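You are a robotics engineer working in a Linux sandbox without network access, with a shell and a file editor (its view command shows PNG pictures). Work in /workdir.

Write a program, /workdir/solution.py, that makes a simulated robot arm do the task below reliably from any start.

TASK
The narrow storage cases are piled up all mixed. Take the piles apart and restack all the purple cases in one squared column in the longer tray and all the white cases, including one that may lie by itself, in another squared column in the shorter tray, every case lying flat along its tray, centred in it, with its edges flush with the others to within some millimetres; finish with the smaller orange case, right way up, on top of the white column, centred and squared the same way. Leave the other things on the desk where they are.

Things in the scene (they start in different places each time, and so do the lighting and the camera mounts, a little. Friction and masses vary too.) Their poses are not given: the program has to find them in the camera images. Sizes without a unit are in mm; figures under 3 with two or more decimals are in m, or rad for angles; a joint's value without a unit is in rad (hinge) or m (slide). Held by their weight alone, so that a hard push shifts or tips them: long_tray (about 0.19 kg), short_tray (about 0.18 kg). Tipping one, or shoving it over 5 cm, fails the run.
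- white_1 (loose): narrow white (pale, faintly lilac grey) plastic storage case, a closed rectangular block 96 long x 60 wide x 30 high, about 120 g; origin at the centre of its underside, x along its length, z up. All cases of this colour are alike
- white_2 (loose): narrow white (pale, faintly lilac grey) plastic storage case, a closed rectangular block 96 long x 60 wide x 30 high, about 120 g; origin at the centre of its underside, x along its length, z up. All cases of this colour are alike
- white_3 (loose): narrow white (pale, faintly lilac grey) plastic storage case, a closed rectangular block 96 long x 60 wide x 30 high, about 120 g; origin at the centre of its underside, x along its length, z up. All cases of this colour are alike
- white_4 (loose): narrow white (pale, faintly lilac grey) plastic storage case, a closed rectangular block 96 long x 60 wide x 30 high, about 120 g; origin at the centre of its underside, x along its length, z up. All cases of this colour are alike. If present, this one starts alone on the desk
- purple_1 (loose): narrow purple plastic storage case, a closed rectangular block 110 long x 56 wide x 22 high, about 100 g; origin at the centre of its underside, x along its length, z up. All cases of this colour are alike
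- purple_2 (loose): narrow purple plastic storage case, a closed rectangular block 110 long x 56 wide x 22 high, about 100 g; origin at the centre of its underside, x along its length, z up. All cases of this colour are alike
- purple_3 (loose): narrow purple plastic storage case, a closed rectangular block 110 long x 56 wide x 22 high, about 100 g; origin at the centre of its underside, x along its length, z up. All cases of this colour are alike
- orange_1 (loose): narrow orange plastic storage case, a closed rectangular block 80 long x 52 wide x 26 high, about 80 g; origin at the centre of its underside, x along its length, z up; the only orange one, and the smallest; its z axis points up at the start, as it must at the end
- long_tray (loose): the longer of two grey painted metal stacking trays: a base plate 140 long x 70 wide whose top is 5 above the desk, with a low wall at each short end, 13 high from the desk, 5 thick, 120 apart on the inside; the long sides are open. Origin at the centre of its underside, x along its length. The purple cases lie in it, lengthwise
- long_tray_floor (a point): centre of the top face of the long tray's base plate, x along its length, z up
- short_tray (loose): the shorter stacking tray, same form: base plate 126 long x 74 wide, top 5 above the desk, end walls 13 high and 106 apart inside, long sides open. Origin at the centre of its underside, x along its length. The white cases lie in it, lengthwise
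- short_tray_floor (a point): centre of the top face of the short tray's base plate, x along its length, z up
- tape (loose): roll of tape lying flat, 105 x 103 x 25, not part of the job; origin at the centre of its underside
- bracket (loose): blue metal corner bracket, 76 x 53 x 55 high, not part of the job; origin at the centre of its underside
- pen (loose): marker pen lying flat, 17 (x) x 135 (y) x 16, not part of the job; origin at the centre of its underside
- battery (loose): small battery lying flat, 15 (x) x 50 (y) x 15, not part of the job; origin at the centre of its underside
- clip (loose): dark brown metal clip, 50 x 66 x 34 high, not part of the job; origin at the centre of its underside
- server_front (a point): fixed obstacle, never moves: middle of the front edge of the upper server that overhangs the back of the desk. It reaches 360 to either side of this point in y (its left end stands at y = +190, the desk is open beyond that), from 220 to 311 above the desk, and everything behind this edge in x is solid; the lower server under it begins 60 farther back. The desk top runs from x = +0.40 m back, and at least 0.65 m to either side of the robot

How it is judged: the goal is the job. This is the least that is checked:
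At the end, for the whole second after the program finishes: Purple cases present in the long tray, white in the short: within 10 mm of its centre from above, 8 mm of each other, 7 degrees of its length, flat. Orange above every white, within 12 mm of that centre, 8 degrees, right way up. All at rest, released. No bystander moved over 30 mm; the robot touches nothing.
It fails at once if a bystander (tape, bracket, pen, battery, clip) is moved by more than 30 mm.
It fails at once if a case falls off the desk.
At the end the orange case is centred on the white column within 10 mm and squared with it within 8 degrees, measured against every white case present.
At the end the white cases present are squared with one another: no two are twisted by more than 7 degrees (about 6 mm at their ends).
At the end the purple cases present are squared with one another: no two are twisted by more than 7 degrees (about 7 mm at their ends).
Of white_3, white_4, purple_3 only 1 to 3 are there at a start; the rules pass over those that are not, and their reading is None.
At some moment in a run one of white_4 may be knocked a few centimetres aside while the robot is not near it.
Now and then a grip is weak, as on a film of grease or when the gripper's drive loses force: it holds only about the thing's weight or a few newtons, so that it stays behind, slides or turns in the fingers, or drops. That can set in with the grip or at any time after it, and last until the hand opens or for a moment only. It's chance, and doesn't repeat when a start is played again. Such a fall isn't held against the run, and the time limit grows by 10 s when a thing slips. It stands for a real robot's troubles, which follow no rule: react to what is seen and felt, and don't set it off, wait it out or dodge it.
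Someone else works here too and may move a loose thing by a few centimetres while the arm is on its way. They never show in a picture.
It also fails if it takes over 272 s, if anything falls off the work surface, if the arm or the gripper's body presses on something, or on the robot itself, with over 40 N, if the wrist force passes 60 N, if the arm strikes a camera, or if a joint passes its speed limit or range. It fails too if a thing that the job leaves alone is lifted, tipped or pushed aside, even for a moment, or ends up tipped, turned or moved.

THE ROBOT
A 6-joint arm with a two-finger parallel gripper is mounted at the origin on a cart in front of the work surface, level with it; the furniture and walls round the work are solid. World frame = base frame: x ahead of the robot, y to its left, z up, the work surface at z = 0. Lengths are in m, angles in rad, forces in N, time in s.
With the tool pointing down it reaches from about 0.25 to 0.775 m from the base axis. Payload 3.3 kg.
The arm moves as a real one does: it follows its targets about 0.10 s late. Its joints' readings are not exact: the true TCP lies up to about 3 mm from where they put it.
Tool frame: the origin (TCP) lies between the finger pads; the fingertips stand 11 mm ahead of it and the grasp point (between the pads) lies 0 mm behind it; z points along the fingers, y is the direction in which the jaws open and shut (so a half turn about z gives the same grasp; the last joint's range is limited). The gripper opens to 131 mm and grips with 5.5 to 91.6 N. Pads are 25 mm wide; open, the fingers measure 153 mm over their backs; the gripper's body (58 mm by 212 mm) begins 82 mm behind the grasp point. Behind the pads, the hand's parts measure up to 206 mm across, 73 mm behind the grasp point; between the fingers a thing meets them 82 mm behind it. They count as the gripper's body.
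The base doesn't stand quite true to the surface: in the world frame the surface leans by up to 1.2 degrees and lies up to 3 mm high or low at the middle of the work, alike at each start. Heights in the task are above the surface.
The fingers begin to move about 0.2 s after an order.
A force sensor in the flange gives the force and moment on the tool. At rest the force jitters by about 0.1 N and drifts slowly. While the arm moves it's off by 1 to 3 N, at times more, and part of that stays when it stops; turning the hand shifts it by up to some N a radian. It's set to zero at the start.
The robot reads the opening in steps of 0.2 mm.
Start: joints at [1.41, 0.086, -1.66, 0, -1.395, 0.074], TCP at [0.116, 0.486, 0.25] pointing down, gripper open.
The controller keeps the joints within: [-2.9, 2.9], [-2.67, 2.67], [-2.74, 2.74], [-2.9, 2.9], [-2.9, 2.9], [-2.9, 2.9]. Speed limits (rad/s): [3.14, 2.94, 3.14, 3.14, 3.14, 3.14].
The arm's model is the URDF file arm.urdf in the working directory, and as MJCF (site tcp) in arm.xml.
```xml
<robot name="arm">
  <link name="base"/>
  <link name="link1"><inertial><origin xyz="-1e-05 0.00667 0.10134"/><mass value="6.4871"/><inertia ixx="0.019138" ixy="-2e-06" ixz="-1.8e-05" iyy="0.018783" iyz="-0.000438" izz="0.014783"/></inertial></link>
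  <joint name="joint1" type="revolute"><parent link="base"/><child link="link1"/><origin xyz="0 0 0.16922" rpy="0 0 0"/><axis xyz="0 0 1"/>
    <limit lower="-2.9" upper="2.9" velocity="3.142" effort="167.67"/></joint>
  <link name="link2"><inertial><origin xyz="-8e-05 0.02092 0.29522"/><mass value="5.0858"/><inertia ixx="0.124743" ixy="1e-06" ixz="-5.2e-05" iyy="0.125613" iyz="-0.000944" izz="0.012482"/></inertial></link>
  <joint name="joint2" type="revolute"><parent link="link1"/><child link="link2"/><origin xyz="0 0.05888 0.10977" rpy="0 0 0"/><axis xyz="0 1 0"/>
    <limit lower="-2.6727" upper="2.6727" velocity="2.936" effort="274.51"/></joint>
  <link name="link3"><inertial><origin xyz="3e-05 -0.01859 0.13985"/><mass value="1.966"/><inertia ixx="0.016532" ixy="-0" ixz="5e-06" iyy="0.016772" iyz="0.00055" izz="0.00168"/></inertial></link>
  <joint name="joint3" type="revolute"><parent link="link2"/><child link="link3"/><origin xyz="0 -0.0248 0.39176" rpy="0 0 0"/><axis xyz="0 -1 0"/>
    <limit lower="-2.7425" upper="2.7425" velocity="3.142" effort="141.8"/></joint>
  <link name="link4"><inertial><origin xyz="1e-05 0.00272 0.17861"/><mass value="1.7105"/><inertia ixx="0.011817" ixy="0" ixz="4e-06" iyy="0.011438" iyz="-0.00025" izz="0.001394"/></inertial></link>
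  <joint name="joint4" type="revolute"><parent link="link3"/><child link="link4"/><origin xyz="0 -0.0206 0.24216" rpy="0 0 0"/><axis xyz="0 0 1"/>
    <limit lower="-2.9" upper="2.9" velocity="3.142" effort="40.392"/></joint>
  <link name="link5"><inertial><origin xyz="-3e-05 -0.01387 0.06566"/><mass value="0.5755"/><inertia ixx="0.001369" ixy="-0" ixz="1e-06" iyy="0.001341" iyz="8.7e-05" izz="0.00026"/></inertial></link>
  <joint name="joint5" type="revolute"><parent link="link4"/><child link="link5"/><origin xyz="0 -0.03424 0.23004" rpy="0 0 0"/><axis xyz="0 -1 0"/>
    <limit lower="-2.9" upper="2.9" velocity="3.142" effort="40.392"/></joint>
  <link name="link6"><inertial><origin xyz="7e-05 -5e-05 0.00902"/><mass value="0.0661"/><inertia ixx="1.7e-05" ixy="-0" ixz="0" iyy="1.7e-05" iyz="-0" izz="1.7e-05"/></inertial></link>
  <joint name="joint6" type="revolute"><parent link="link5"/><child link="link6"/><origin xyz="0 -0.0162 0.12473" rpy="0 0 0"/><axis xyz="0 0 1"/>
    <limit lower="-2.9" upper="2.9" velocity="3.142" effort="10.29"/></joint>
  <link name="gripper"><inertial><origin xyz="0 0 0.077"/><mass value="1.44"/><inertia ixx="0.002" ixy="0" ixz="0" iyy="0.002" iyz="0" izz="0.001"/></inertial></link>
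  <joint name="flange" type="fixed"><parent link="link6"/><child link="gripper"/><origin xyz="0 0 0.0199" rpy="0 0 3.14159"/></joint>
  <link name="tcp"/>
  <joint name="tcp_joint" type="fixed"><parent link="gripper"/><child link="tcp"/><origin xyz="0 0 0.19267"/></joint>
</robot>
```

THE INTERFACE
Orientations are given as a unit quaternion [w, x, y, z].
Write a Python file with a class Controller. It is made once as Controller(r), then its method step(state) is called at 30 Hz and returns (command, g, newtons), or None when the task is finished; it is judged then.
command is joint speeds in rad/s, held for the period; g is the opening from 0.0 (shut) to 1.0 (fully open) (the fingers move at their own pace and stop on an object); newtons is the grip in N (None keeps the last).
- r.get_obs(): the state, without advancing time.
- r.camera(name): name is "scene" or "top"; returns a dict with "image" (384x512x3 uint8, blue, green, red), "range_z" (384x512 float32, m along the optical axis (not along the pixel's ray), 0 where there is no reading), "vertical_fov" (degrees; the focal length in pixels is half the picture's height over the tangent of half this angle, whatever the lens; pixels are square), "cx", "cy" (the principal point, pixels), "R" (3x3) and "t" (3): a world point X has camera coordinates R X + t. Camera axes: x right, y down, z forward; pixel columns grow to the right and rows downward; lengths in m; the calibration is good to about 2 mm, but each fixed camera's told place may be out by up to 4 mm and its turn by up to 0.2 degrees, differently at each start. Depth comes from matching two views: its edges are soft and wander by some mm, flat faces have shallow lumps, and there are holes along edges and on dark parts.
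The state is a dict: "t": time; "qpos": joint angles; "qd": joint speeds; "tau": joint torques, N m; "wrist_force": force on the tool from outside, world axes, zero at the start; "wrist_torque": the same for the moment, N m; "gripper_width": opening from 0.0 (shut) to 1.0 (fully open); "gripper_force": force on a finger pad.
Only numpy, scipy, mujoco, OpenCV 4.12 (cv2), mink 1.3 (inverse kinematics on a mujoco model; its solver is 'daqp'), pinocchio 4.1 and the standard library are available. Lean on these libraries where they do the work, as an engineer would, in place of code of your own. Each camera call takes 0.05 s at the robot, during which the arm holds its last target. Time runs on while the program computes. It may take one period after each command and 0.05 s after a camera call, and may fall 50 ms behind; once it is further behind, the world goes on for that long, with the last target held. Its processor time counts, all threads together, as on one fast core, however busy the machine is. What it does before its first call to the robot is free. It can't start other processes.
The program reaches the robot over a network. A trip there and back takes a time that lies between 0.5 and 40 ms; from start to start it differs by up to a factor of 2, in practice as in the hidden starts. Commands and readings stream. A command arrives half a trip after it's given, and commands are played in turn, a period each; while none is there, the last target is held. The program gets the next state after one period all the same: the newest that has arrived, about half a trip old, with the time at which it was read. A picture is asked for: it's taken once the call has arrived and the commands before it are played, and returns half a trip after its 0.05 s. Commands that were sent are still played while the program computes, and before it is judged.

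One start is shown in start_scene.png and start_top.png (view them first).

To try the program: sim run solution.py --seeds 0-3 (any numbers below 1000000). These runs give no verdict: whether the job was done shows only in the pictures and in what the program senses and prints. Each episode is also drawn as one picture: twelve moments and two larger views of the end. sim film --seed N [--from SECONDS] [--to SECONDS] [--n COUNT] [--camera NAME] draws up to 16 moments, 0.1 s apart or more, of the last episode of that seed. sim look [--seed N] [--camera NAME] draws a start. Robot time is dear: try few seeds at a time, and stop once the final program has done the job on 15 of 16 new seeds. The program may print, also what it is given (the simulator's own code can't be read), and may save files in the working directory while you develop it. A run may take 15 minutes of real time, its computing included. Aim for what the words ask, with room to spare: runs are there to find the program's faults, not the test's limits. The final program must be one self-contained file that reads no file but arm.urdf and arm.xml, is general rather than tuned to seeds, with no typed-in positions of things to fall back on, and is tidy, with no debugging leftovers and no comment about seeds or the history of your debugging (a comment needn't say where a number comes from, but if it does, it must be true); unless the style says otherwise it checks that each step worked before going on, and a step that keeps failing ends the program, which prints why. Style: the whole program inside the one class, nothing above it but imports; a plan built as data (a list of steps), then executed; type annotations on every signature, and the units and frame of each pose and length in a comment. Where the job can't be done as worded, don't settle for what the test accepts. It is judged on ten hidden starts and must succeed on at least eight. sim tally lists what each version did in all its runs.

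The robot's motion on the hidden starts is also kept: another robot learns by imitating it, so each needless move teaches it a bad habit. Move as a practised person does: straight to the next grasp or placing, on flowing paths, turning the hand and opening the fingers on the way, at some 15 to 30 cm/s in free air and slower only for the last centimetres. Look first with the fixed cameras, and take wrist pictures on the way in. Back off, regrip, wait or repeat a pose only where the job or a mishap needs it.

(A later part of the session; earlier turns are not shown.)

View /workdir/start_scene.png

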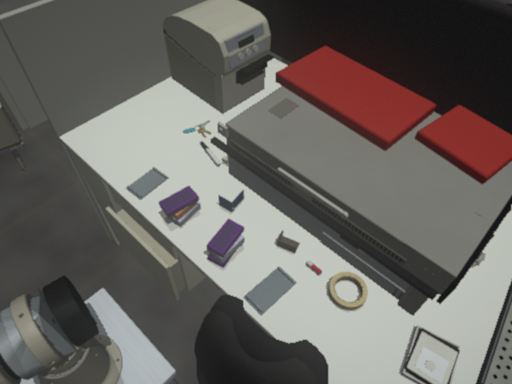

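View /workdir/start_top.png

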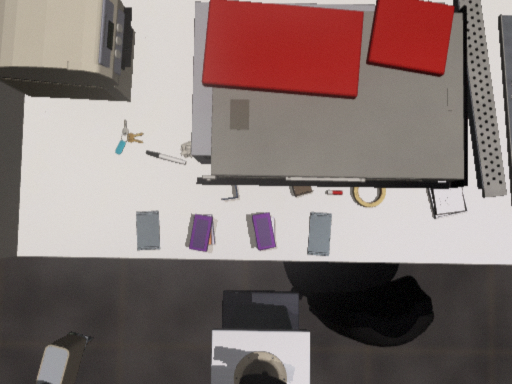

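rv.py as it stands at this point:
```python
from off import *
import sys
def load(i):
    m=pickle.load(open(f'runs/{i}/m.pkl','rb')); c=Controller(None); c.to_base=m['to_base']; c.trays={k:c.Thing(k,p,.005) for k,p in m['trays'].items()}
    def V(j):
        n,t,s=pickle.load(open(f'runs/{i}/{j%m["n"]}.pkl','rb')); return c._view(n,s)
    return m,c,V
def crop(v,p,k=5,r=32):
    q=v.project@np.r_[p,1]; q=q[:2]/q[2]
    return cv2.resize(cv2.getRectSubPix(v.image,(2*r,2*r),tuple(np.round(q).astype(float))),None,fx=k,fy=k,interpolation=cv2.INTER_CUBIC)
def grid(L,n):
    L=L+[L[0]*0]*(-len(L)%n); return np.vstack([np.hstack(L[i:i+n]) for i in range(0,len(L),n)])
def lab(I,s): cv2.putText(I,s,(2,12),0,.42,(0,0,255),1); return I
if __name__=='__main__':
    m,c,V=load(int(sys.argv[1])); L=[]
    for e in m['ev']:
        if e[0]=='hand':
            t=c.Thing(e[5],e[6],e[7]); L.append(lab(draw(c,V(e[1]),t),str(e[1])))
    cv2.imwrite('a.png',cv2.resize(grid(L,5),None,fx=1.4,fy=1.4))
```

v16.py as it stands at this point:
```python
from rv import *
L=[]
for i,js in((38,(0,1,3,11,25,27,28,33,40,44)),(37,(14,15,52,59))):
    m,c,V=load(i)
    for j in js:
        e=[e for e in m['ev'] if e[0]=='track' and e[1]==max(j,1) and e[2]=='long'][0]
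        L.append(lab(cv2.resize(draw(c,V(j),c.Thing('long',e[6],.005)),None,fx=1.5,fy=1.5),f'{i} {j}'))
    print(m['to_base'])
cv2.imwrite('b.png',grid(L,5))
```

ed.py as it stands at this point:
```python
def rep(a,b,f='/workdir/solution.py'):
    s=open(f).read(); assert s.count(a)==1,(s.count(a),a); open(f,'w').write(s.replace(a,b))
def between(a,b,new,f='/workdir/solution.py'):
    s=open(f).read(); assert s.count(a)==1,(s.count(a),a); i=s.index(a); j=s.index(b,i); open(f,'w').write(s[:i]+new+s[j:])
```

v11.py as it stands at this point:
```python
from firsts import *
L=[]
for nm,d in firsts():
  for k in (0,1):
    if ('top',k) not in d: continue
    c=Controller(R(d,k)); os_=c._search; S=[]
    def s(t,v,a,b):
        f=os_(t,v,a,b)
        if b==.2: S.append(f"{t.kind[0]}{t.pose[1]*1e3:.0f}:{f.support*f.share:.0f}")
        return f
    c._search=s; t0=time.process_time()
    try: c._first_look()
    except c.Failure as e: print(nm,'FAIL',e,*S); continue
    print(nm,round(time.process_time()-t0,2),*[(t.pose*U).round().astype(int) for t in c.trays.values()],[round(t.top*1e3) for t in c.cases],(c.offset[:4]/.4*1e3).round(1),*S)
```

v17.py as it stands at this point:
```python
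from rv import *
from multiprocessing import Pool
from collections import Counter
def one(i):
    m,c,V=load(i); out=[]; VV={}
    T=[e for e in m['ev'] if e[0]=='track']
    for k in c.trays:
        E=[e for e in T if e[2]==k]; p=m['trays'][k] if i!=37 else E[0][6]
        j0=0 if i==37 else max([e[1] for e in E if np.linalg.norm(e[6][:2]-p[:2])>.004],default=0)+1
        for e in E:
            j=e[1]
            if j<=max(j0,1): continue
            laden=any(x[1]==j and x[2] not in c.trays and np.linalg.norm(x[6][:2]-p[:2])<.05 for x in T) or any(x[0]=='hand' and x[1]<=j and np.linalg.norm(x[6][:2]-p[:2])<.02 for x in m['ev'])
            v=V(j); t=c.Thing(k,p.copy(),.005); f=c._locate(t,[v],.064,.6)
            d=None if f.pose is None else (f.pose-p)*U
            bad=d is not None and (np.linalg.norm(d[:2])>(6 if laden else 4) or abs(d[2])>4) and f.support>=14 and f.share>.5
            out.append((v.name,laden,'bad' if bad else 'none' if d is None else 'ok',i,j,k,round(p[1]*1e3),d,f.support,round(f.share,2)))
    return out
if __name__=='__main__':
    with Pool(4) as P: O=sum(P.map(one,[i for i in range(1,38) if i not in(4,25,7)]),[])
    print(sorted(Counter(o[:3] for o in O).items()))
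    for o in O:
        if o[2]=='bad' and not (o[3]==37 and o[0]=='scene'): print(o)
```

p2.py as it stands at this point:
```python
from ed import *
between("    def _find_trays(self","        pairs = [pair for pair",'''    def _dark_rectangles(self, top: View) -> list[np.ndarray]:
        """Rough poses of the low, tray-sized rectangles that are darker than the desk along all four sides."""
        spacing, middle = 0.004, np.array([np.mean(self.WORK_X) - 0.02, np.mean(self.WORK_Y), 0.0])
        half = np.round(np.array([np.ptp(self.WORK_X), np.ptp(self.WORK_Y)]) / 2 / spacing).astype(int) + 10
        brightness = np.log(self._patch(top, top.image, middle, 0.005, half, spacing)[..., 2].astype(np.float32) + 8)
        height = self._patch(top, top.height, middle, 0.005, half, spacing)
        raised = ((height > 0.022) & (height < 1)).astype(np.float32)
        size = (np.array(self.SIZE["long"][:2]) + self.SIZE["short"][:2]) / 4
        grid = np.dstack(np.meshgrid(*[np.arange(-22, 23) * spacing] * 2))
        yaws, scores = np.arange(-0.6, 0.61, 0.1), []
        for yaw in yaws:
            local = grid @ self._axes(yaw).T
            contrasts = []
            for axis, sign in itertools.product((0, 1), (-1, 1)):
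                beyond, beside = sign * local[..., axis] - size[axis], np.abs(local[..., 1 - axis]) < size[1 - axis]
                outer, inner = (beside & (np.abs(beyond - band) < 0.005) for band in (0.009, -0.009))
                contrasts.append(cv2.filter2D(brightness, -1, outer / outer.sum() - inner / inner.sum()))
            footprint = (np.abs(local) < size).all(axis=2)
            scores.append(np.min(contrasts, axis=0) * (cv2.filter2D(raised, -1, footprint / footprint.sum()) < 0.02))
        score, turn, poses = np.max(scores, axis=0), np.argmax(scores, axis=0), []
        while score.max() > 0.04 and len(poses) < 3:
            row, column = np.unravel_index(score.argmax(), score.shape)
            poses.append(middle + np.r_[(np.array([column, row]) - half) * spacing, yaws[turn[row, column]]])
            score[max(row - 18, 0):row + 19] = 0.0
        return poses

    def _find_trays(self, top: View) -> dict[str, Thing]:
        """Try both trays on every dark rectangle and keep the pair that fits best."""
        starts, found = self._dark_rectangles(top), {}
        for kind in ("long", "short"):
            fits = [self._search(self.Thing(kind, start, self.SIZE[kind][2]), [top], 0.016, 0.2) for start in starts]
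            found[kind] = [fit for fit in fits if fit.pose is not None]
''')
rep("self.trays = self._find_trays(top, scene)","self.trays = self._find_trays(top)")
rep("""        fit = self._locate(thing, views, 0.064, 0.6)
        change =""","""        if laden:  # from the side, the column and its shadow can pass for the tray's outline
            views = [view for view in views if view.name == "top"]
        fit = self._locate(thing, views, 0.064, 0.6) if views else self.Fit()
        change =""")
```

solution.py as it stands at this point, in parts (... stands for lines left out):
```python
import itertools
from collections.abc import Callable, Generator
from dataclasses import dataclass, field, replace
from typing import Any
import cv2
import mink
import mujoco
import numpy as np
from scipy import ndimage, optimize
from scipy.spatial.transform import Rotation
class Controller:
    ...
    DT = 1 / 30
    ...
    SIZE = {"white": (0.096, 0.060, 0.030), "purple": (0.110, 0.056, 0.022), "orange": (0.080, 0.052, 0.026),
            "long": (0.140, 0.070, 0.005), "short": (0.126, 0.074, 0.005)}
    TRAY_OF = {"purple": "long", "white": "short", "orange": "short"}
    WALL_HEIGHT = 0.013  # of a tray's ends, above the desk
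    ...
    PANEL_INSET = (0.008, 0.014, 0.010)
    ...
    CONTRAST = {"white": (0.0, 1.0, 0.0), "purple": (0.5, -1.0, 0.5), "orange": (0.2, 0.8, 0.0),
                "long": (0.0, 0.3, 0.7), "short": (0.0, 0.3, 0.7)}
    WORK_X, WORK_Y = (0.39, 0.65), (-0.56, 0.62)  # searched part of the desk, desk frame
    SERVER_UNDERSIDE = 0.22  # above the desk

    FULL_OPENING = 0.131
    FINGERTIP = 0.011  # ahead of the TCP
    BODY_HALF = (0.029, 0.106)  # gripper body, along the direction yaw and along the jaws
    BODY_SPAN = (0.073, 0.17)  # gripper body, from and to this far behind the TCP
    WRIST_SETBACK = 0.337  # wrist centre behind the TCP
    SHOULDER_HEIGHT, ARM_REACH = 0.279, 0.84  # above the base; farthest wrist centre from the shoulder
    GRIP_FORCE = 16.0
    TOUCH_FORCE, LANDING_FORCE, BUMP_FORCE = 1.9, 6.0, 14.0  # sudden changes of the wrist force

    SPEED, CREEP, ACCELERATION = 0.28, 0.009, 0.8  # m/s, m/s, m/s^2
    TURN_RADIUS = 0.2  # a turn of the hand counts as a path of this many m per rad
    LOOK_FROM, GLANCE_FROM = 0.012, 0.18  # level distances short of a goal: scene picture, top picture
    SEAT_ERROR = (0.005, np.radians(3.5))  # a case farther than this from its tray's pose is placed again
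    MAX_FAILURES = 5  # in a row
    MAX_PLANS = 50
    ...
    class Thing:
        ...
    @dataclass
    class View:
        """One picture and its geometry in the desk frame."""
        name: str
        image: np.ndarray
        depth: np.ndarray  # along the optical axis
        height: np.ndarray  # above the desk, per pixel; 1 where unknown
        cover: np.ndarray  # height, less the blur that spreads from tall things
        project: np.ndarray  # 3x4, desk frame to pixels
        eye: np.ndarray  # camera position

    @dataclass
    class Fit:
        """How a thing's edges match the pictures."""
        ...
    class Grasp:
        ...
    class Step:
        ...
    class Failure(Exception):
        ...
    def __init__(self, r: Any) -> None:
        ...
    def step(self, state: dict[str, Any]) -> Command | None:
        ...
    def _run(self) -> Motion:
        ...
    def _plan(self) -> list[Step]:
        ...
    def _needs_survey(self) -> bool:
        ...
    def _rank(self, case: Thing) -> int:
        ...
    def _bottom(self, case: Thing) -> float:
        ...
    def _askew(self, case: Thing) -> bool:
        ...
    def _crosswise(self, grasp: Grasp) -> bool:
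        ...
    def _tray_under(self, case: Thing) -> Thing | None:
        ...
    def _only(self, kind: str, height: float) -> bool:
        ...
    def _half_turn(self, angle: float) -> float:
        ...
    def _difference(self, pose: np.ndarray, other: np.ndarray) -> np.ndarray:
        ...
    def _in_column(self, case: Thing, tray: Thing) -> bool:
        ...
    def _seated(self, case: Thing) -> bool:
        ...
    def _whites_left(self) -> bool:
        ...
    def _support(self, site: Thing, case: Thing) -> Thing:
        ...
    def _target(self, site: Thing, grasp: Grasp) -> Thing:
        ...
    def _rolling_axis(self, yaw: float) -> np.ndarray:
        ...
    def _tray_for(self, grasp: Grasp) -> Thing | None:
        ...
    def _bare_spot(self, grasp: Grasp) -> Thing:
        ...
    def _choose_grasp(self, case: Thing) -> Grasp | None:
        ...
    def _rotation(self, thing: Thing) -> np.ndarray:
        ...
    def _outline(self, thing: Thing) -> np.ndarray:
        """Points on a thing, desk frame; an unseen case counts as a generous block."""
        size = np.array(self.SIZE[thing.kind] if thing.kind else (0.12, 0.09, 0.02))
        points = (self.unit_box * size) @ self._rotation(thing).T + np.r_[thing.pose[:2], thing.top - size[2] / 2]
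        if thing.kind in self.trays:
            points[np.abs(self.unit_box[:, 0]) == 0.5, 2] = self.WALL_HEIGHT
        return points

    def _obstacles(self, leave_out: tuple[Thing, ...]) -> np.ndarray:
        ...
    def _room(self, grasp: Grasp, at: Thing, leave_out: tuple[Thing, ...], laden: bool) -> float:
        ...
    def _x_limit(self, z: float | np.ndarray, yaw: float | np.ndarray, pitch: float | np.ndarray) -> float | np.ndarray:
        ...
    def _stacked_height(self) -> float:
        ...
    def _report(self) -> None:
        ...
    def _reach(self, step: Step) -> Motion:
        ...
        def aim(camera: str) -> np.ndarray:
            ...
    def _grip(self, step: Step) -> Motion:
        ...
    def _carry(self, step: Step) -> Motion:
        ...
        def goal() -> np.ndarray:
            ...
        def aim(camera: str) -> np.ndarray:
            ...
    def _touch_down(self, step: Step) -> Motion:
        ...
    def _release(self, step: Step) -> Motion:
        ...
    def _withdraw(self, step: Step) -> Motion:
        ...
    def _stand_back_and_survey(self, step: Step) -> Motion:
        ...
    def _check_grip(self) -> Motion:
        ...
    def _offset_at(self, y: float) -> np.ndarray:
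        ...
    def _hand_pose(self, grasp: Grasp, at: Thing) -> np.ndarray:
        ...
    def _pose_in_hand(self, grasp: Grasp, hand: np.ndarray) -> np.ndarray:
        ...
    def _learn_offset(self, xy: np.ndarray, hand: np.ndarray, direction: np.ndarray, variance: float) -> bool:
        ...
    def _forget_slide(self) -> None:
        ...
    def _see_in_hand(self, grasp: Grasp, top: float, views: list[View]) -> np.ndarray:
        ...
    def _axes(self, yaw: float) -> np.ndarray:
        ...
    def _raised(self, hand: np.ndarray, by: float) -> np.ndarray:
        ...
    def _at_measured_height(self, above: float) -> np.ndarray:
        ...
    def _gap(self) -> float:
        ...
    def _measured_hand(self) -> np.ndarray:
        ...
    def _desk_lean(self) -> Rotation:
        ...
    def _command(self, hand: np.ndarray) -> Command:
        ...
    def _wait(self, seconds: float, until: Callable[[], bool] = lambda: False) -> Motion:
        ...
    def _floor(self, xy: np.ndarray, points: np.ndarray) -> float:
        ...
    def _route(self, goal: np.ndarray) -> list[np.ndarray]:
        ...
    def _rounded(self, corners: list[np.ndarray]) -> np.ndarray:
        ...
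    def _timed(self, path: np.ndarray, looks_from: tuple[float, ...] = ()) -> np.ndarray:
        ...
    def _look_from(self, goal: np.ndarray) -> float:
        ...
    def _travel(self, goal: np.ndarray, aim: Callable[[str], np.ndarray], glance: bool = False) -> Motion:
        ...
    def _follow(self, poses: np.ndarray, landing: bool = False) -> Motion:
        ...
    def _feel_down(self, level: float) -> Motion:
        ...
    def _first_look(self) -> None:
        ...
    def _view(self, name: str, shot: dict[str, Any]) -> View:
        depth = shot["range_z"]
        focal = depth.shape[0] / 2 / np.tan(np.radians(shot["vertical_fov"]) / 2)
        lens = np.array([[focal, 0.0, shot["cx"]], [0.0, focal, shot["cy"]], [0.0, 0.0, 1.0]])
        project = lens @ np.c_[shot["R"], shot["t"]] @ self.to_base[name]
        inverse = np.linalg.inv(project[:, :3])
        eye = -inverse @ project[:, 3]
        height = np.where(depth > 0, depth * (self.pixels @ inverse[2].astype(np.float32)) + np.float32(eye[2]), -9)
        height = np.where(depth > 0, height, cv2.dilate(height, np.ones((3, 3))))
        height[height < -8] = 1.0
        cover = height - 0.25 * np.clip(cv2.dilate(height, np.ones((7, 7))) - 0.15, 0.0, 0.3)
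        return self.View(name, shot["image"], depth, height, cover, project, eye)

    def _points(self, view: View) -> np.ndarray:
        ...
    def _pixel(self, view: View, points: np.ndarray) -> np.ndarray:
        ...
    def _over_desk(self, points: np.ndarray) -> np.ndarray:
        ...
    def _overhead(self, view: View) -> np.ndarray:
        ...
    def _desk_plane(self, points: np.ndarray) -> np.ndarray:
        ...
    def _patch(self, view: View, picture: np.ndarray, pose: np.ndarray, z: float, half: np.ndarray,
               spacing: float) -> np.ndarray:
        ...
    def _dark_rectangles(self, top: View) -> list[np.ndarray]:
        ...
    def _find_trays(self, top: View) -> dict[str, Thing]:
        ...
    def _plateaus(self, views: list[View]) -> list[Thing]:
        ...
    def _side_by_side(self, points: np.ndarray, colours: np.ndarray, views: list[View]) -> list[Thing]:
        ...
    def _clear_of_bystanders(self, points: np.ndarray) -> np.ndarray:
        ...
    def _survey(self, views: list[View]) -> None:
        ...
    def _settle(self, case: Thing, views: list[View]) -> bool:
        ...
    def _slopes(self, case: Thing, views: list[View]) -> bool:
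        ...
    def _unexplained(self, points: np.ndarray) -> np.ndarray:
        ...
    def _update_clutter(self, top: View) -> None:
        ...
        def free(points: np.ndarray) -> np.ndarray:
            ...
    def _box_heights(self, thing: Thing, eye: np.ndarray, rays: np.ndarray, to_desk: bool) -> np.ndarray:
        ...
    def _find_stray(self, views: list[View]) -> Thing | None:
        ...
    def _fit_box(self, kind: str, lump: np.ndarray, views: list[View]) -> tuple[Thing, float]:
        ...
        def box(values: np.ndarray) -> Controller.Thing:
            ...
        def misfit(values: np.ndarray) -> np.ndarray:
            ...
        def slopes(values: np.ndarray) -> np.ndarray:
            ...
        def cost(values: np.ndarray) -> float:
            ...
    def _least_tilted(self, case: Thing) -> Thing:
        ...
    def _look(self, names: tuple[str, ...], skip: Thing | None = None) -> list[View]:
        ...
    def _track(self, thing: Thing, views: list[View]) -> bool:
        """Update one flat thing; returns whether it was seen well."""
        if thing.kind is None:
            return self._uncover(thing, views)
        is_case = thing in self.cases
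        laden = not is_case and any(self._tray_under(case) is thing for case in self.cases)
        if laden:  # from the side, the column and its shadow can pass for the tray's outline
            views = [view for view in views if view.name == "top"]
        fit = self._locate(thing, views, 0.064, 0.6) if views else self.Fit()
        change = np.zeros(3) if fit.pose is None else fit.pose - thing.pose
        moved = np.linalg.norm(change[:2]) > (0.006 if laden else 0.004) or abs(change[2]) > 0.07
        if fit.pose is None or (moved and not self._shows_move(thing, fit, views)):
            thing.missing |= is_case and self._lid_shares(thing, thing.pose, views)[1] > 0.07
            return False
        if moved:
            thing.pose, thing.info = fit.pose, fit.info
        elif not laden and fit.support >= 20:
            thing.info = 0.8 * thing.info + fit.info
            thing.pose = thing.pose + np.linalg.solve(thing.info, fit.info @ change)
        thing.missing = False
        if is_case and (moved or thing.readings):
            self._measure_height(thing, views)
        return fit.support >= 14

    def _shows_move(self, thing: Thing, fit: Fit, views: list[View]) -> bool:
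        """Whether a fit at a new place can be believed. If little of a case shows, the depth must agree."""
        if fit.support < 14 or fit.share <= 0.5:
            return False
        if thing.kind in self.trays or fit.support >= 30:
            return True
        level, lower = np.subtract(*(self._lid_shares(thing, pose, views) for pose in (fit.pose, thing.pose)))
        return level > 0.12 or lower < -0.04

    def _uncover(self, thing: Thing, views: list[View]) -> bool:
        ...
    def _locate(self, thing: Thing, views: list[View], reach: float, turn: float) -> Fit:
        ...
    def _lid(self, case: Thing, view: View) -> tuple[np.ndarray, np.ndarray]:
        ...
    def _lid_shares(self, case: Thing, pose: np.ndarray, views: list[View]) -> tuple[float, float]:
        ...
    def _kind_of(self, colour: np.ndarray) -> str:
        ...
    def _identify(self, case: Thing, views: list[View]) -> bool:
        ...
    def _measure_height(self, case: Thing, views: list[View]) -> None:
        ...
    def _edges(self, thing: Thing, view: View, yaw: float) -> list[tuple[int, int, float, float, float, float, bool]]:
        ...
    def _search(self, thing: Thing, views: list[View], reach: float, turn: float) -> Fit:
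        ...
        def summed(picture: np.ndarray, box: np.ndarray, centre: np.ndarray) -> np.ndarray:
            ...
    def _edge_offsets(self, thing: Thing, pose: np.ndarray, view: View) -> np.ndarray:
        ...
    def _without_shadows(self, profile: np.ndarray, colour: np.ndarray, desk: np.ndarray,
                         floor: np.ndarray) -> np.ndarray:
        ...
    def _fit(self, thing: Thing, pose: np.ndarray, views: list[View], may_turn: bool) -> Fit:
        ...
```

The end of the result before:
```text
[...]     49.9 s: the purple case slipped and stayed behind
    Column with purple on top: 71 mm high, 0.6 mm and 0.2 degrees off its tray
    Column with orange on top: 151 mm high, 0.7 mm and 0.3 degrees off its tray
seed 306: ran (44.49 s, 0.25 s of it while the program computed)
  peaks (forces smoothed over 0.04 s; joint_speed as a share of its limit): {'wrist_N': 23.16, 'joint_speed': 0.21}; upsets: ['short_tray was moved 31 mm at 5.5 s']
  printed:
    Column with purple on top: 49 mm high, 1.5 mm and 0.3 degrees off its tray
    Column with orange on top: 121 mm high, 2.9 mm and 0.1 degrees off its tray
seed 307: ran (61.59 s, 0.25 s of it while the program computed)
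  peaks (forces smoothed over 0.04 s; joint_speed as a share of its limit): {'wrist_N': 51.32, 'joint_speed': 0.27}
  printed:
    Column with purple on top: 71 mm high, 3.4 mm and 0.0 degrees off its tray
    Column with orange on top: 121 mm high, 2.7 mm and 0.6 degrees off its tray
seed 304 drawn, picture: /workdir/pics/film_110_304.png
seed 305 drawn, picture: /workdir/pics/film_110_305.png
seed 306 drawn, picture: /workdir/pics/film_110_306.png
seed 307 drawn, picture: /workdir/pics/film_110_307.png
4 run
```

```bash
cd /workdir && sim run dev.py --seeds 302,307 | grep -vE "drawn"; for i in 43 44; do echo == $i; grep -vE "inhand pick" logs/$i.txt | cut -c1-250; done
```

View /workdir/pics/film_106_302.png

```text
seed 302: ran (115.2 s, 0.45 s of it while the program computed)
  peaks (forces smoothed over 0.04 s; joint_speed as a share of its limit): {'wrist_N': 28.48, 'joint_speed': 0.27}; upsets: ['short_tray was moved 35 mm at 2.9 s']
  printed:
    run 44
    50.6 s: no remaining case can be seen, gripped and placed
    69.1 s: the short tray is not ready any more
    79.6 s: the place for the white case has changed
    Column with purple on top: 71 mm high, 0.8 mm and 0.5 degrees off its tray
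    Column with orange on top: 151 mm high, 0.6 mm and 0.1 degrees off its tray
seed 307: ran (67.57 s, 0.26 s of it while the program computed)
  peaks (forces smoothed over 0.04 s; joint_speed as a share of its limit): {'wrist_N': 26.1, 'joint_speed': 0.28}
  printed:
    run 43
    28.4 s: the purple case fell out of the hand
    Column with purple on top: 71 mm high, 3.2 mm and 0.0 degrees off its tray
    Column with orange on top: 121 mm high, 2.8 mm and 0.3 degrees off its tray
2 run
== 43
  0.00 [1] PLAN ['_reach'] white[456.6, 383.1, -9.5]@108 -> short[475.6, -184.5, 10.4]@5 g [-0.0, 0.0, 0.0, 92.0] | white[456.6, 383.1, -9.5]@108 purple[445.7, 197.2, 12.3]@74
  8.01 [6]   inhand PLACE [1.0, 3.5, 0.0] off [2.6, 0.9, -7.3, -1.5, -1.3]  dz 2.9 F [1.2, 0.6, 27.7]
  9.14 [7]   inhand PLACE [0.1, 0.3, 0.0] off [2.6, 1.1, -7.4, -1.2, -1.4]  dz 2.9 F [0.2, 0.1, 22.0]
  9.25 [8]   track top None [4.7, 1.7, 9.1] purple[461.3, 385.0, 0.3]@78 
  9.48 [8] PLAN ['_reach'] purple[445.7, 197.4, 12.4]@74 -> long[459.4, -380.4, 5.8]@5 g [-0.0, 0.0, 0.0, 88.0] | purple[445.7, 197.4, 12.4]@74 purple[461.3, 385.0, 0.3]@78 white[474.8, -184.6, 10.4]@35
 14.57 [12]   track scene None [3.8, -2.9, -11.1] white[449.5, 194.4, 1.4]@52 
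 16.07 [13]   inhand PLACE [0.0, 0.0, 0.0] off [2.9, 1.1, -7.6, -1.8, 0.2] NOFIT dz 1.0 F [2.5, 0.2, 12.2]
 16.41 [14] PLAN ['_reach'] white[449.5, 194.7, 2.5]@52 -> short[475.5, -184.7, 10.4]@5 g [-0.0, 0.0, 0.0, 92.0] | purple[461.3, 384.7, 0.8]@78 white[474.7, -184.4, 10.4]@35 white[449.5, 194.7, 2.5]@52 purple[460.2, -381.0, 5.9]@27
 21.22 [18]   track top None [6.2, 0.7, -11.7] purple[455.6, 195.5, -9.5]@22 
 23.06 [20]   inhand PLACE [0.3, 0.1, 0.0] off [2.9, 1.5, -7.6, -1.8, 0.4]  dz 0.7 F [1.3, 2.0, 15.2]
 23.40 [21] PLAN ['_reach'] purple[455.3, 195.3, -9.5]@22 -> long[459.4, -380.5, 5.9]@5 g [-0.0, 0.0, 0.0, 88.0] | purple[461.2, 384.7, 0.9]@78 purple[460.2, -381.8, 5.8]@27 purple[455.3, 195.3, -9.5]@22 white[476.4, -184.8, 10.4]@65
 28.38 [24] PLAN ['_stand_back_and_survey'] | purple[461.1, 384.5, 0.7]@78 purple[460.2, -381.8, 5.8]@27 white[476.6, -184.9, 10.7]@65 purple[455.2, 195.3, -9.4]@22
 30.18 [26] PLAN ['_reach'] purple[456.9, -18.0, 2.6]@22 -> long[459.4, -380.5, 5.9]@5 g [0.0, 0.0, 0.0, 88.0] | purple[461.1, 384.9, -0.1]@78 white[476.4, -185.0, 10.6]@65 purple[460.5, -381.6, 5.9]@27 purple[456.9, -18.0, 2.6]@22
 35.84 [31]   inhand PLACE [0.0, 0.0, 0.0] off [3.3, 1.6, -7.5, -1.5, 0.7] NOFIT dz 0.7 F [1.7, 0.2, 13.3]
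 36.17 [32] PLAN ['_reach'] purple[461.1, 384.7, 0.1]@78 -> long[459.4, -380.5, 5.9]@5 g [0.0, 0.0, 0.0, 88.0] | purple[461.1, 384.7, 0.1]@78 white[476.5, -184.9, 10.7]@65 purple[460.8, -381.5, 6.0]@49
 44.73 [37]   inhand PLACE [0.0, 0.0, 0.0] off [3.3, 1.6, -7.5, -1.7, 0.3] NOFIT dz 1.3 F [2.6, 1.0, 11.8]
 44.83 [38]   track top None [-2.5, 3.9, -4.8] orange[458.5, 388.5, -4.5]@56 
 45.07 [38] PLAN ['_reach'] orange[458.5, 388.5, -4.5]@56 -> None[467.5, 85.0, 10.4]@0 g [-0.0, 0.0, 0.0, 84.0] | white[476.5, -184.9, 10.7]@65 orange[458.5, 388.5, -4.5]@56 purple[461.5, -381.8, 5.9]@71
 50.92 [42]   track scene None [2.6, -0.6, 5.9] white[461.1, 387.9, 1.4]@30 
 52.33 [43] PLAN ['_reach'] white[461.3, 387.1, 1.1]@30 -> short[475.5, -184.7, 10.4]@5 g [-0.0, 0.0, 0.0, 92.0] | white[476.5, -184.9, 10.6]@65 purple[461.9, -382.4, 6.0]@71 white[461.3, 387.1, 1.1]@30 orange[467.5, 85.0, 10.4]@26
 58.74 [49]   inhand PLACE [0.6, 0.1, 0.0] off [3.2, 2.2, -7.5, -2.2, -0.1]  dz 1.0 F [1.4, -0.2, 12.9]
 59.08 [50] PLAN ['_reach'] orange[467.6, 85.2, 10.8]@26 -> short[475.5, -184.7, 10.4]@5 g [-0.0, 0.0, 0.0, 84.0] | purple[462.0, -382.4, 6.0]@71 orange[467.6, 85.2, 10.8]@26 white[477.5, -185.1, 10.5]@95
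 64.57 [55]   inhand PLACE [0.4, 0.1, 0.0] off [3.3, 2.4, -7.5, -2.1, 0.3]  dz 0.5 F [1.5, 0.8, 13.7]
 64.91 [56] PLAN [] | purple[462.0, -382.3, 5.9]@71 orange[477.7, -185.0, 10.9]@121
 65.97 [58] PLAN [] | purple[462.0, -382.3, 5.9]@71 orange[478.4, -184.9, 10.7]@121
== 44
  0.00 [1] PLAN ['_reach'] white[461.9, 2.0, -9.7]@30 -> short[460.2, -191.6, -1.4]@5 g [-0.0, 0.0, 0.0, 92.0] | white[463.0, -379.1, 17.2]@108 purple[488.5, 374.8, -1.7]@74 white[461.9, 2.0, -9.7]@30
  3.11 [2]   track scene short [-33.8, 12.1, -0.0] short[426.5, -179.6, -1.4]@5 
  6.76 [6]   inhand PLACE [-0.1, 0.0, 0.0] off [2.8, -1.2, -2.2, -1.0, 0.5]  dz -0.5 F [-2.7, 1.2, 22.7]
  7.11 [7] PLAN ['_reach'] white[463.0, -379.0, 17.1]@108 -> short[426.5, -179.6, -1.4]@5 g [0.0, 0.0, 0.0, 92.0] | white[463.0, -379.0, 17.1]@108 purple[488.6, 374.8, -1.8]@74 white[427.1, -179.8, -1.4]@35
 11.03 [12]   track scene None [5.2, -3.8, -7.8] purple[468.1, -383.0, 9.3]@78 
 12.21 [13]   inhand PLACE [-0.4, 0.1, 0.0] off [2.8, -0.3, -2.2, -1.0, 1.2]  dz 0.3 F [-3.3, 0.4, 18.0]
 12.56 [14] PLAN ['_reach'] purple[467.8, -383.2, 9.4]@78 -> long[474.7, 197.0, -8.6]@5 g [-0.0, 0.0, 0.0, 88.0] | purple[488.6, 374.7, -1.8]@74 purple[467.8, -383.2, 9.4]@78 white[427.0, -179.6, -1.3]@65
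 17.43 [18]   track scene None [5.5, 2.6, -7.9] orange[473.3, -380.5, 1.5]@56 
 18.61 [19]   inhand PLACE [-0.7, -0.1, 0.0] off [2.8, 0.7, -2.0, -0.1, 0.8]  dz 1.2 F [-3.8, -1.7, 13.7]
 18.98 [20] PLAN ['_reach'] purple[488.6, 374.7, -1.8]@74 -> long[474.8, 197.0, -8.7]@5 g [-0.0, 0.0, 0.0, 88.0] | purple[488.6, 374.7, -1.8]@74 white[426.8, -179.4, -0.9]@65 orange[473.4, -380.9, 1.1]@56 purple[474.7, 197.2, -8.7]@27
 22.37 [24]   track scene None [-4.7, 2.4, -10.4] white[484.0, 377.0, -12.1]@52 
 23.51 [25]   inhand PLACE [-0.1, 0.1, 0.0] off [2.8, 0.6, -2.1, -0.2, 0.6]  dz -0.5 F [-4.9, 0.4, 17.3]
 23.87 [26] PLAN ['_reach'] white[484.0, 377.1, -11.8]@52 -> short[426.5, -179.6, -1.4]@5 g [0.0, 0.0, 0.0, 92.0] | white[426.9, -179.3, -0.9]@65 orange[473.4, -380.9, 1.1]@56 white[484.0, 377.1, -11.8]@52 purple[475.2, 197.3, -8.7]@49
 27.98 [30]   track top None [-4.5, 3.9, 4.6] purple[479.5, 380.8, -7.4]@22 
 29.99 [32]   inhand PLACE [-0.7, 0.1, 0.0] off [2.7, -0.1, -2.0, 0.2, 1.0]  dz -1.3 F [-3.1, 1.1, 15.0]
 30.34 [33] PLAN ['_reach'] purple[479.6, 380.8, -7.5]@22 -> long[474.8, 197.0, -8.7]@5 g [0.0, 0.0, 0.0, 88.0] | orange[473.4, -381.0, 1.1]@56 purple[474.8, 197.2, -9.0]@49 purple[479.6, 380.8, -7.5]@22 white[426.5, -179.7, -1.1]@95
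 36.38 [38]   inhand PLACE [-0.0, 0.1, 0.0] off [2.6, -0.1, -2.0, 0.6, 0.5]  dz -0.4 F [-5.0, 0.1, 16.0]
 36.73 [39] PLAN ['_reach'] orange[473.4, -380.9, 1.1]@56 -> None[465.0, -20.0, -1.4]@0 g [-0.0, 0.0, 0.0, 84.0] | orange[473.4, -380.9, 1.1]@56 white[426.1, -179.3, -1.1]@95 purple[475.4, 197.5, -8.9]@71
 42.52 [43]   track scene None [0.9, -1.5, -2.9] white[474.3, -382.4, -1.8]@30 
 44.00 [44]   track top short [-44.4, -11.0, 11.0] short[382.1, -190.5, 9.6]@5 
 44.25 [44] PLAN ['_reach'] white[426.2, -179.3, -1.1]@95 -> None[465.0, 365.0, 9.6]@0 g [-0.0, 0.0, 0.0, 92.0] | white[426.2, -179.3, -1.1]@95 purple[475.3, 197.4, -9.2]@71 white[474.3, -382.4, -1.8]@30 orange[465.0, -20.0, -1.4]@26
 50.64 [49] PLAN ['_stand_back_and_survey'] | purple[475.4, 197.5, -9.2]@71 white[474.3, -382.4, -1.8]@30 orange[464.2, -20.2, -0.4]@26 None[382.1, -190.5, 9.6]@65 white[465.0, 365.0, 9.6]@30
 52.51 [51] PLAN ['_reach'] white[426.9, -179.3, -0.8]@65 -> None[465.0, -510.0, 9.6]@0 g [-0.0, 0.0, 0.0, 92.0] | purple[475.4, 197.4, -9.3]@71 white[426.9, -179.3, -0.8]@65 orange[464.4, -20.1, -0.2]@26 white[466.1, 365.9, 9.7]@30 white[474.7, -382
 57.92 [55]   track scene None [32.0, 11.5, -10.7] white[414.1, -179.1, -1.1]@35 
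 59.23 [56]   track top white [12.5, -0.3, -0.8] white[426.6, -179.3, -1.9]@35 
 59.48 [56] PLAN ['_reach'] white[426.6, -179.3, -1.9]@35 -> short[382.1, -190.5, 9.6]@5 g [0.0, 0.0, -15.0, 92.0] | purple[475.3, 197.5, -9.3]@71 orange[464.0, -20.3, 0.2]@26 white[466.1, 365.9, 9.7]@30 white[474.4, -382.5, -1.9]@30 white[426.6, -17
 61.08 [57]   track scene white [1.8, 0.0, -0.2] white[466.8, -510.0, 9.4]@30 
 66.25 [61]   inhand PLACE [0.0, 0.0, 0.0] off [2.6, -0.1, -2.0, 0.7, -14.4] NOFIT dz 0.0 F [-5.5, -1.5, 28.6]
 66.62 [62] PLAN ['_reach'] white[474.3, -382.4, -1.8]@30 -> short[382.1, -190.5, 9.6]@5 g [-0.0, 0.0, 0.0, 92.0] | purple[475.3, 197.4, -9.2]@71 orange[464.0, -20.2, 0.1]@26 white[466.4, 366.2, 9.8]@30 white[474.3, -382.4, -1.8]@30 white[466.9, -510
 69.08 [63]   track scene white [7.3, 1.2, -1.8] white[389.8, -189.8, 7.9]@39 
 69.08 [63] PLAN ['_reach'] white[389.8, -189.8, 7.9]@39 -> short[382.1, -190.5, 9.6]@5 g [0.0, 0.0, 0.0, 92.0] | purple[475.3, 197.4, -9.2]@71 orange[464.3, -20.1, -0.2]@26 white[466.4, 366.2, 9.8]@30 white[474.3, -382.5, -1.7]@30 white[467.0, -510.
 75.00 [68]   inhand PLACE [0.0, 0.0, 0.0] off [2.6, -0.1, -2.0, 0.7, 0.5] NOFIT dz 4.3 F [-2.2, -0.2, 28.7]
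 75.36 [69] PLAN ['_reach'] white[474.3, -382.4, -1.8]@30 -> short[382.1, -190.5, 9.6]@5 g [0.0, 0.0, 0.0, 92.0] | purple[475.3, 197.4, -9.2]@71 orange[464.1, -20.2, 0.1]@26 white[466.5, 366.3, 9.8]@30 white[474.3, -382.4, -1.8]@30 white[467.0, -510.
 79.21 [71]   track top white [-3.4, 10.4, -5.6] white[379.8, -180.7, 4.0]@39 
 79.21 [71]   track top short [41.6, 18.0, -16.3] short[423.7, -172.6, -6.7]@5 
 79.59 [71] PLAN ['_reach'] white[379.8, -180.7, 4.0]@39 -> short[423.7, -172.6, -6.7]@5 g [0.0, 0.0, 0.0, 92.0] | purple[475.3, 197.4, -9.2]@71 orange[464.2, -20.2, -0.0]@26 white[466.5, 366.3, 9.8]@30 white[474.3, -382.5, -1.8]@30 white[467.1, -510
 87.16 [76]   inhand PLACE [-0.1, 0.0, 0.0] off [2.5, -0.0, -2.0, 0.7, 0.7]  dz -3.3 F [-3.7, -1.2, 22.7]
 87.52 [77] PLAN ['_reach'] white[474.3, -382.4, -1.9]@30 -> short[423.7, -172.6, -6.7]@5 g [0.0, 0.0, 0.0, 92.0] | purple[475.1, 197.4, -9.2]@71 orange[464.0, -20.2, 0.2]@26 white[466.6, 366.3, 9.7]@30 white[474.3, -382.4, -1.9]@30 white[466.9, -510
 92.52 [83]   inhand PLACE [-0.4, 0.1, 0.0] off [2.5, 0.3, -2.0, 0.7, 1.1]  dz 0.4 F [-3.6, -0.3, 19.6]
 92.87 [84] PLAN ['_reach'] white[467.0, -510.1, 9.4]@30 -> short[423.7, -172.6, -6.7]@5 g [-0.0, 0.0, 0.0, 92.0] | purple[475.1, 197.4, -9.3]@71 orange[464.1, -20.2, 0.1]@26 white[466.6, 366.3, 9.7]@30 white[467.0, -510.1, 9.4]@30 white[424.0, -172.
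 97.76 [89]   track scene purple [-2.3, -19.1, 0.2] purple[472.8, 178.4, -9.0]@71 
 98.73 [90]   inhand PLACE [-0.5, 0.1, 0.0] off [2.5, 0.7, -2.1, 0.8, 0.9]  dz 0.7 F [-4.5, 0.0, 15.6]
 98.84 [91]   track top purple [2.2, 19.0, -0.1] purple[475.1, 197.4, -9.1]@71 
 99.08 [91] PLAN ['_reach'] white[466.7, 366.0, 9.8]@30 -> short[423.7, -172.6, -6.7]@5 g [0.0, 0.0, 0.0, 92.0] | purple[475.1, 197.4, -9.1]@71 orange[464.0, -20.2, 0.2]@26 white[466.7, 366.0, 9.8]@30 white[423.8, -172.7, -6.5]@95
106.67 [96]   inhand PLACE [-0.6, 0.1, 0.0] off [2.6, 0.2, -2.1, 0.6, 0.9]  dz -1.2 F [-3.7, 0.8, 14.7]
107.03 [97] PLAN ['_reach'] orange[464.3, -20.0, -0.4]@26 -> short[423.7, -172.6, -6.7]@5 g [0.0, 0.0, 0.0, 84.0] | purple[475.4, 197.5, -9.3]@71 orange[464.3, -20.0, -0.4]@26 white[423.5, -172.6, -6.5]@125
112.17 [102]   inhand PLACE [0.1, 0.0, 0.0] off [2.6, 0.3, -2.1, 0.7, 0.5]  dz -0.2 F [-4.0, -0.4, 14.7]
112.53 [103] PLAN [] | purple[475.5, 197.5, -9.2]@71 orange[423.9, -172.6, -6.6]@151
113.59 [105] PLAN [] | purple[475.5, 197.5, -9.2]@71 orange[424.1, -172.2, -6.8]@151
```

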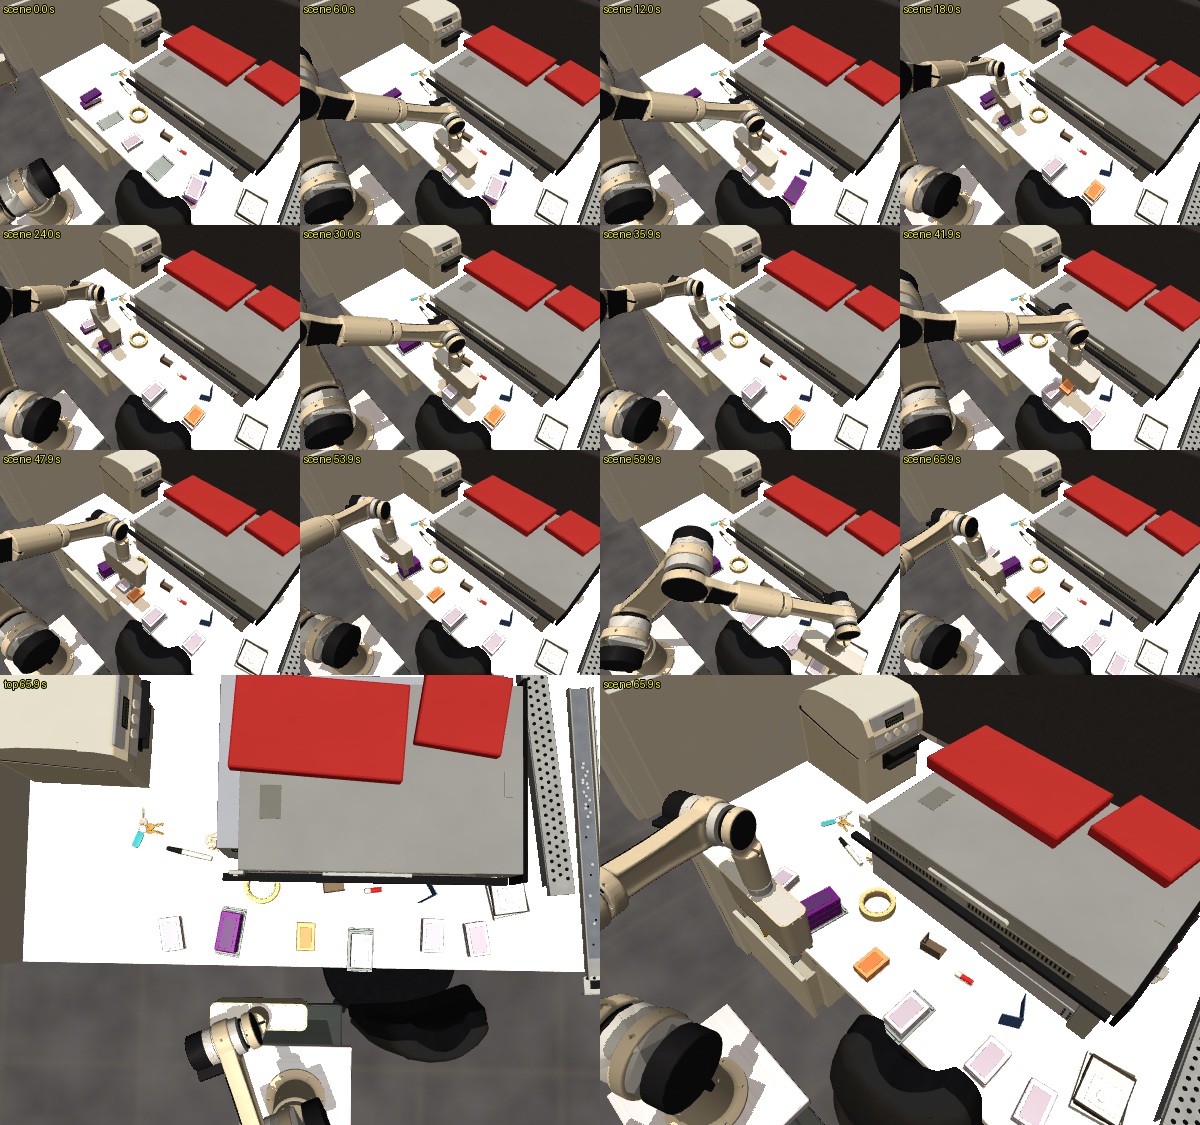

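```bash
cd /workdir && cat > v16.py <<'E'
from rv import *
L=[]; m,c,V=load(44)
for j,k in((44,'short'),(71,'short'),(89,'purple')):
    e=[e for e in m['ev'] if e[0]=='track' and e[1]==j and e[2]==k][0]; v=[V(j)]
    t=c.Thing(k,e[3].copy(),e[4]); n=c._fit(t,t.pose,v,True); f=c._locate(t,v,.064,.6)
    print(j,'near',n.pose,n.support,n.share,n.hidden,'far',None if f.pose is None else f.pose*U,f.support,f.share,c._lid_shares(t,t.pose,v),c._lid_shares(t,e[6],v))
    L+=[lab(cv2.resize(draw(c,v[0],t,p),None,fx=1.5,fy=1.5),f'{j}') for p in(e[3],e[6])]
cv2.imwrite('b.png',grid(L,4))
E
python v16.py
```

View /workdir/b.png

```text
44 near None 8.0 0.0 False far [ 382.1 -190.5    9.6] 14.0 0.6363636363636364 (np.float64(0.0), np.float64(0.0016806722689075631)) (np.float64(0.005042016806722689), np.float64(0.3764705882352941))
71 near None 11.0 0.0 False far [ 423.7 -172.6   -6.7] 20.0 0.75 (np.float64(0.08067226890756303), np.float64(0.01680672268907563)) (np.float64(0.492436974789916), np.float64(0.0))
89 near None 10.0 0.0 False far [472.8 178.4  -9. ] 19.0 0.75 (np.float64(0.050156739811912224), np.float64(0.0)) (np.float64(0.2601880877742947), np.float64(0.0))
```

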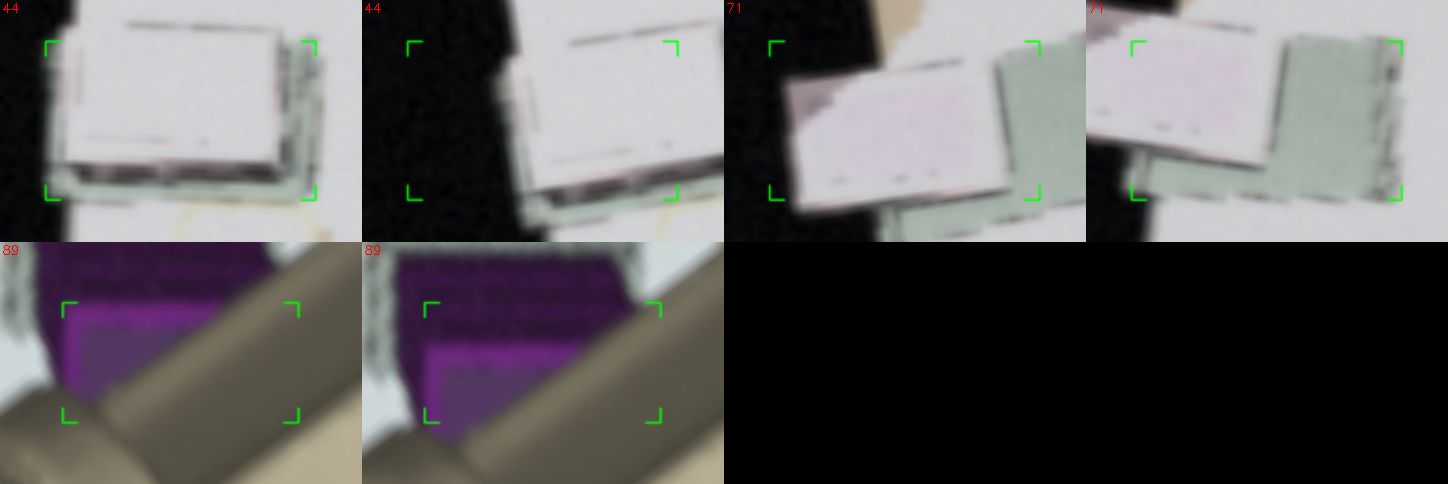

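```bash
cd /workdir && RS="9 10 11 13 14 16 18 19 21 22 23 24 26 27 29 31 36 39 40 41 42 43"; python bench.py $RS | cut -c1-150; cat > p2.py <<'E'
from ed import *
rep("""        return self.View(name, shot["image"]""","""        cover[height < -0.05] = 1.0
        return self.View(name, shot["image"]""")
rep("cover: np.ndarray  # height, less the blur that spreads from tall things","cover: np.ndarray  # height, less the blur that spreads from tall things; 1 beyond the desk's edge")
rep("""        height = self._patch(top, top.height, middle, 0.005, half, spacing)
        raised = ((height > 0.022) & (height < 1)).astype(np.float32)
""","""        raised, blank = (self._patch(top, mask.astype(np.float32), middle, 0.005, half, spacing)
                         for mask in ((top.height > 0.022) & (top.height < 1), (top.height < -0.02) | (top.height == 1)))
        brightness[blank > 0.2] = np.median(brightness[blank + raised == 0])
""".replace("(top.height < 1), (top.height < -0.02) | (top.height == 1)))","(top.height < 1),\n                                      (top.height < -0.02) | (top.height == 1)))"))
between("        laden = not is_case and any(","        change = np.zeros(3) if","""        load = [] if is_case else [case for case in self.cases if self._tray_under(case) is thing]
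        if any(case.top > 0.045 and (case.kind is None or self._in_column(case, thing)) for case in load):
            return False  # the tray cannot have moved without its column
        if load:  # from the side, a case and its shadow can pass for the tray's outline
            views = [view for view in views if view.name == "top"]
        fit = self._locate(thing, views, 0.064, 0.6) if views else self.Fit()
""")
rep("(0.006 if laden else 0.004)","(0.006 if load else 0.004)")
rep("elif not laden and fit.support >= 20:","elif not load and fit.support >= 20:")
rep("""        if thing.kind in self.trays or fit.support >= 30:
            return True
""","""        if thing.kind in self.trays:
            return self._lid_shares(thing, fit.pose, views)[1] < 0.1
        if fit.support >= 30:
            return True
""")
rep("return level > 0.12 or lower < -0.04","return (level > 0.12 and fit.support >= 22) or lower < -0.04")
rep("Whether a fit at a new place can be believed. If little of a case shows, the depth must agree.","Whether a fit at a new place can be believed. The depth must agree, unless much of a case's edge shows.")
rep("GRIP_FORCE = 16.0","GRIP_FORCE = 11.0")
E
python p2.py; echo after; python bench.py $RS | cut -c1-150; python v16.py; python v11.py > o.txt; grep -c FAIL o.txt; awk '{print $2}' o.txt | sort | tail -1; python v17.py
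```

```text
('moved', 'case<.6') {'unseen': 58, 'ok': 115, 'lost': 21, 'WRONG': 8}
('moved', 'case>.6') {'ok': 2312, 'lost': 80, 'unseen': 43, 'WRONG': 49}
('moved', 'tray<.6') {'ok': 35, 'unseen': 7, 'WRONG': 8}
('moved', 'tray>.6') {'ok': 390, 'unseen': 19, 'WRONG': 6}
('new', 'case<.6') {'unseen': 72, 'ok': 123, 'WRONG': 7}
('new', 'case>.6') {'ok': 2380, 'unseen': 52, 'WRONG': 52}
('same', 'case<.6') {'ok': 499, 'WRONG': 3, 'lost': 1}
('same', 'case>.6') {'ok': 2464, 'lost': 1, 'WRONG': 19}
('same', 'tray<.6') {'ok': 1415, 'WRONG': 62}
('same', 'tray>.6') {'ok': 414, 'WRONG': 1}
white 57 of 62 mean [0.3 0.1 0.7 0.6] std [1.3 0.9] big [(21, 6, array([-2.8,  0.4,  0.6,  0.6])), (21, 28, array([ 6.4, -3.1,  0.7,  0.5])), (42, 6, 
purple 47 of 53 mean [ 0.  -0.1  0.8  0.5] std [0.5 0.4] big []
after
('moved', 'case<.6') {'unseen': 63, 'ok': 111, 'lost': 21, 'WRONG': 7}
('moved', 'case>.6') {'ok': 2307, 'lost': 85, 'unseen': 44, 'WRONG': 48}
('moved', 'tray<.6') {'ok': 31, 'unseen': 13, 'WRONG': 6}
('moved', 'tray>.6') {'ok': 384, 'unseen': 25, 'WRONG': 6}
('new', 'case<.6') {'unseen': 72, 'ok': 123, 'WRONG': 7}
('new', 'case>.6') {'ok': 2380, 'unseen': 52, 'WRONG': 52}
('same', 'case<.6') {'ok': 499, 'WRONG': 3, 'lost': 1}
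('same', 'case>.6') {'ok': 2464, 'lost': 1, 'WRONG': 19}
('same', 'tray<.6') {'ok': 1415, 'WRONG': 62}
('same', 'tray>.6') {'ok': 414, 'WRONG': 1}
white 57 of 62 mean [0.3 0.1 0.7 0.6] std [1.3 0.9] big [(21, 6, array([-2.8,  0.4,  0.6,  0.6])), (21, 28, array([ 6.4, -3.1,  0.7,  0.5])), (42, 6, 
purple 47 of 53 mean [ 0.  -0.1  0.8  0.5] std [0.5 0.4] big []
44 near None 8.0 0.0 False far None 0.0 0.0 (np.float64(0.0), np.float64(0.0016806722689075631)) (np.float64(0.005042016806722689), np.float64(0.3764705882352941))
71 near None 4.0 0.0 False far [ 423.7 -172.6   -6.7] 20.0 0.75 (np.float64(0.08067226890756303), np.float64(0.01680672268907563)) (np.float64(0.492436974789916), np.float64(0.0))
89 near None 10.0 0.0 False far [472.8 178.4  -9. ] 19.0 0.75 (np.float64(0.050156739811912224), np.float64(0.0)) (np.float64(0.2601880877742947), np.float64(0.0))
0
0.4
[(('scene', False, 'none'), 73), (('scene', False, 'ok'), 404), (('scene', True, 'bad'), 15), (('scene', True, 'none'), 478), (('scene', True, 'ok'), 1441), (('top', False, 'none'), 1), (('top', False, 'ok'), 215), (('top', True, 'none'), 256), (('top', True, 'ok'), 912)]
```

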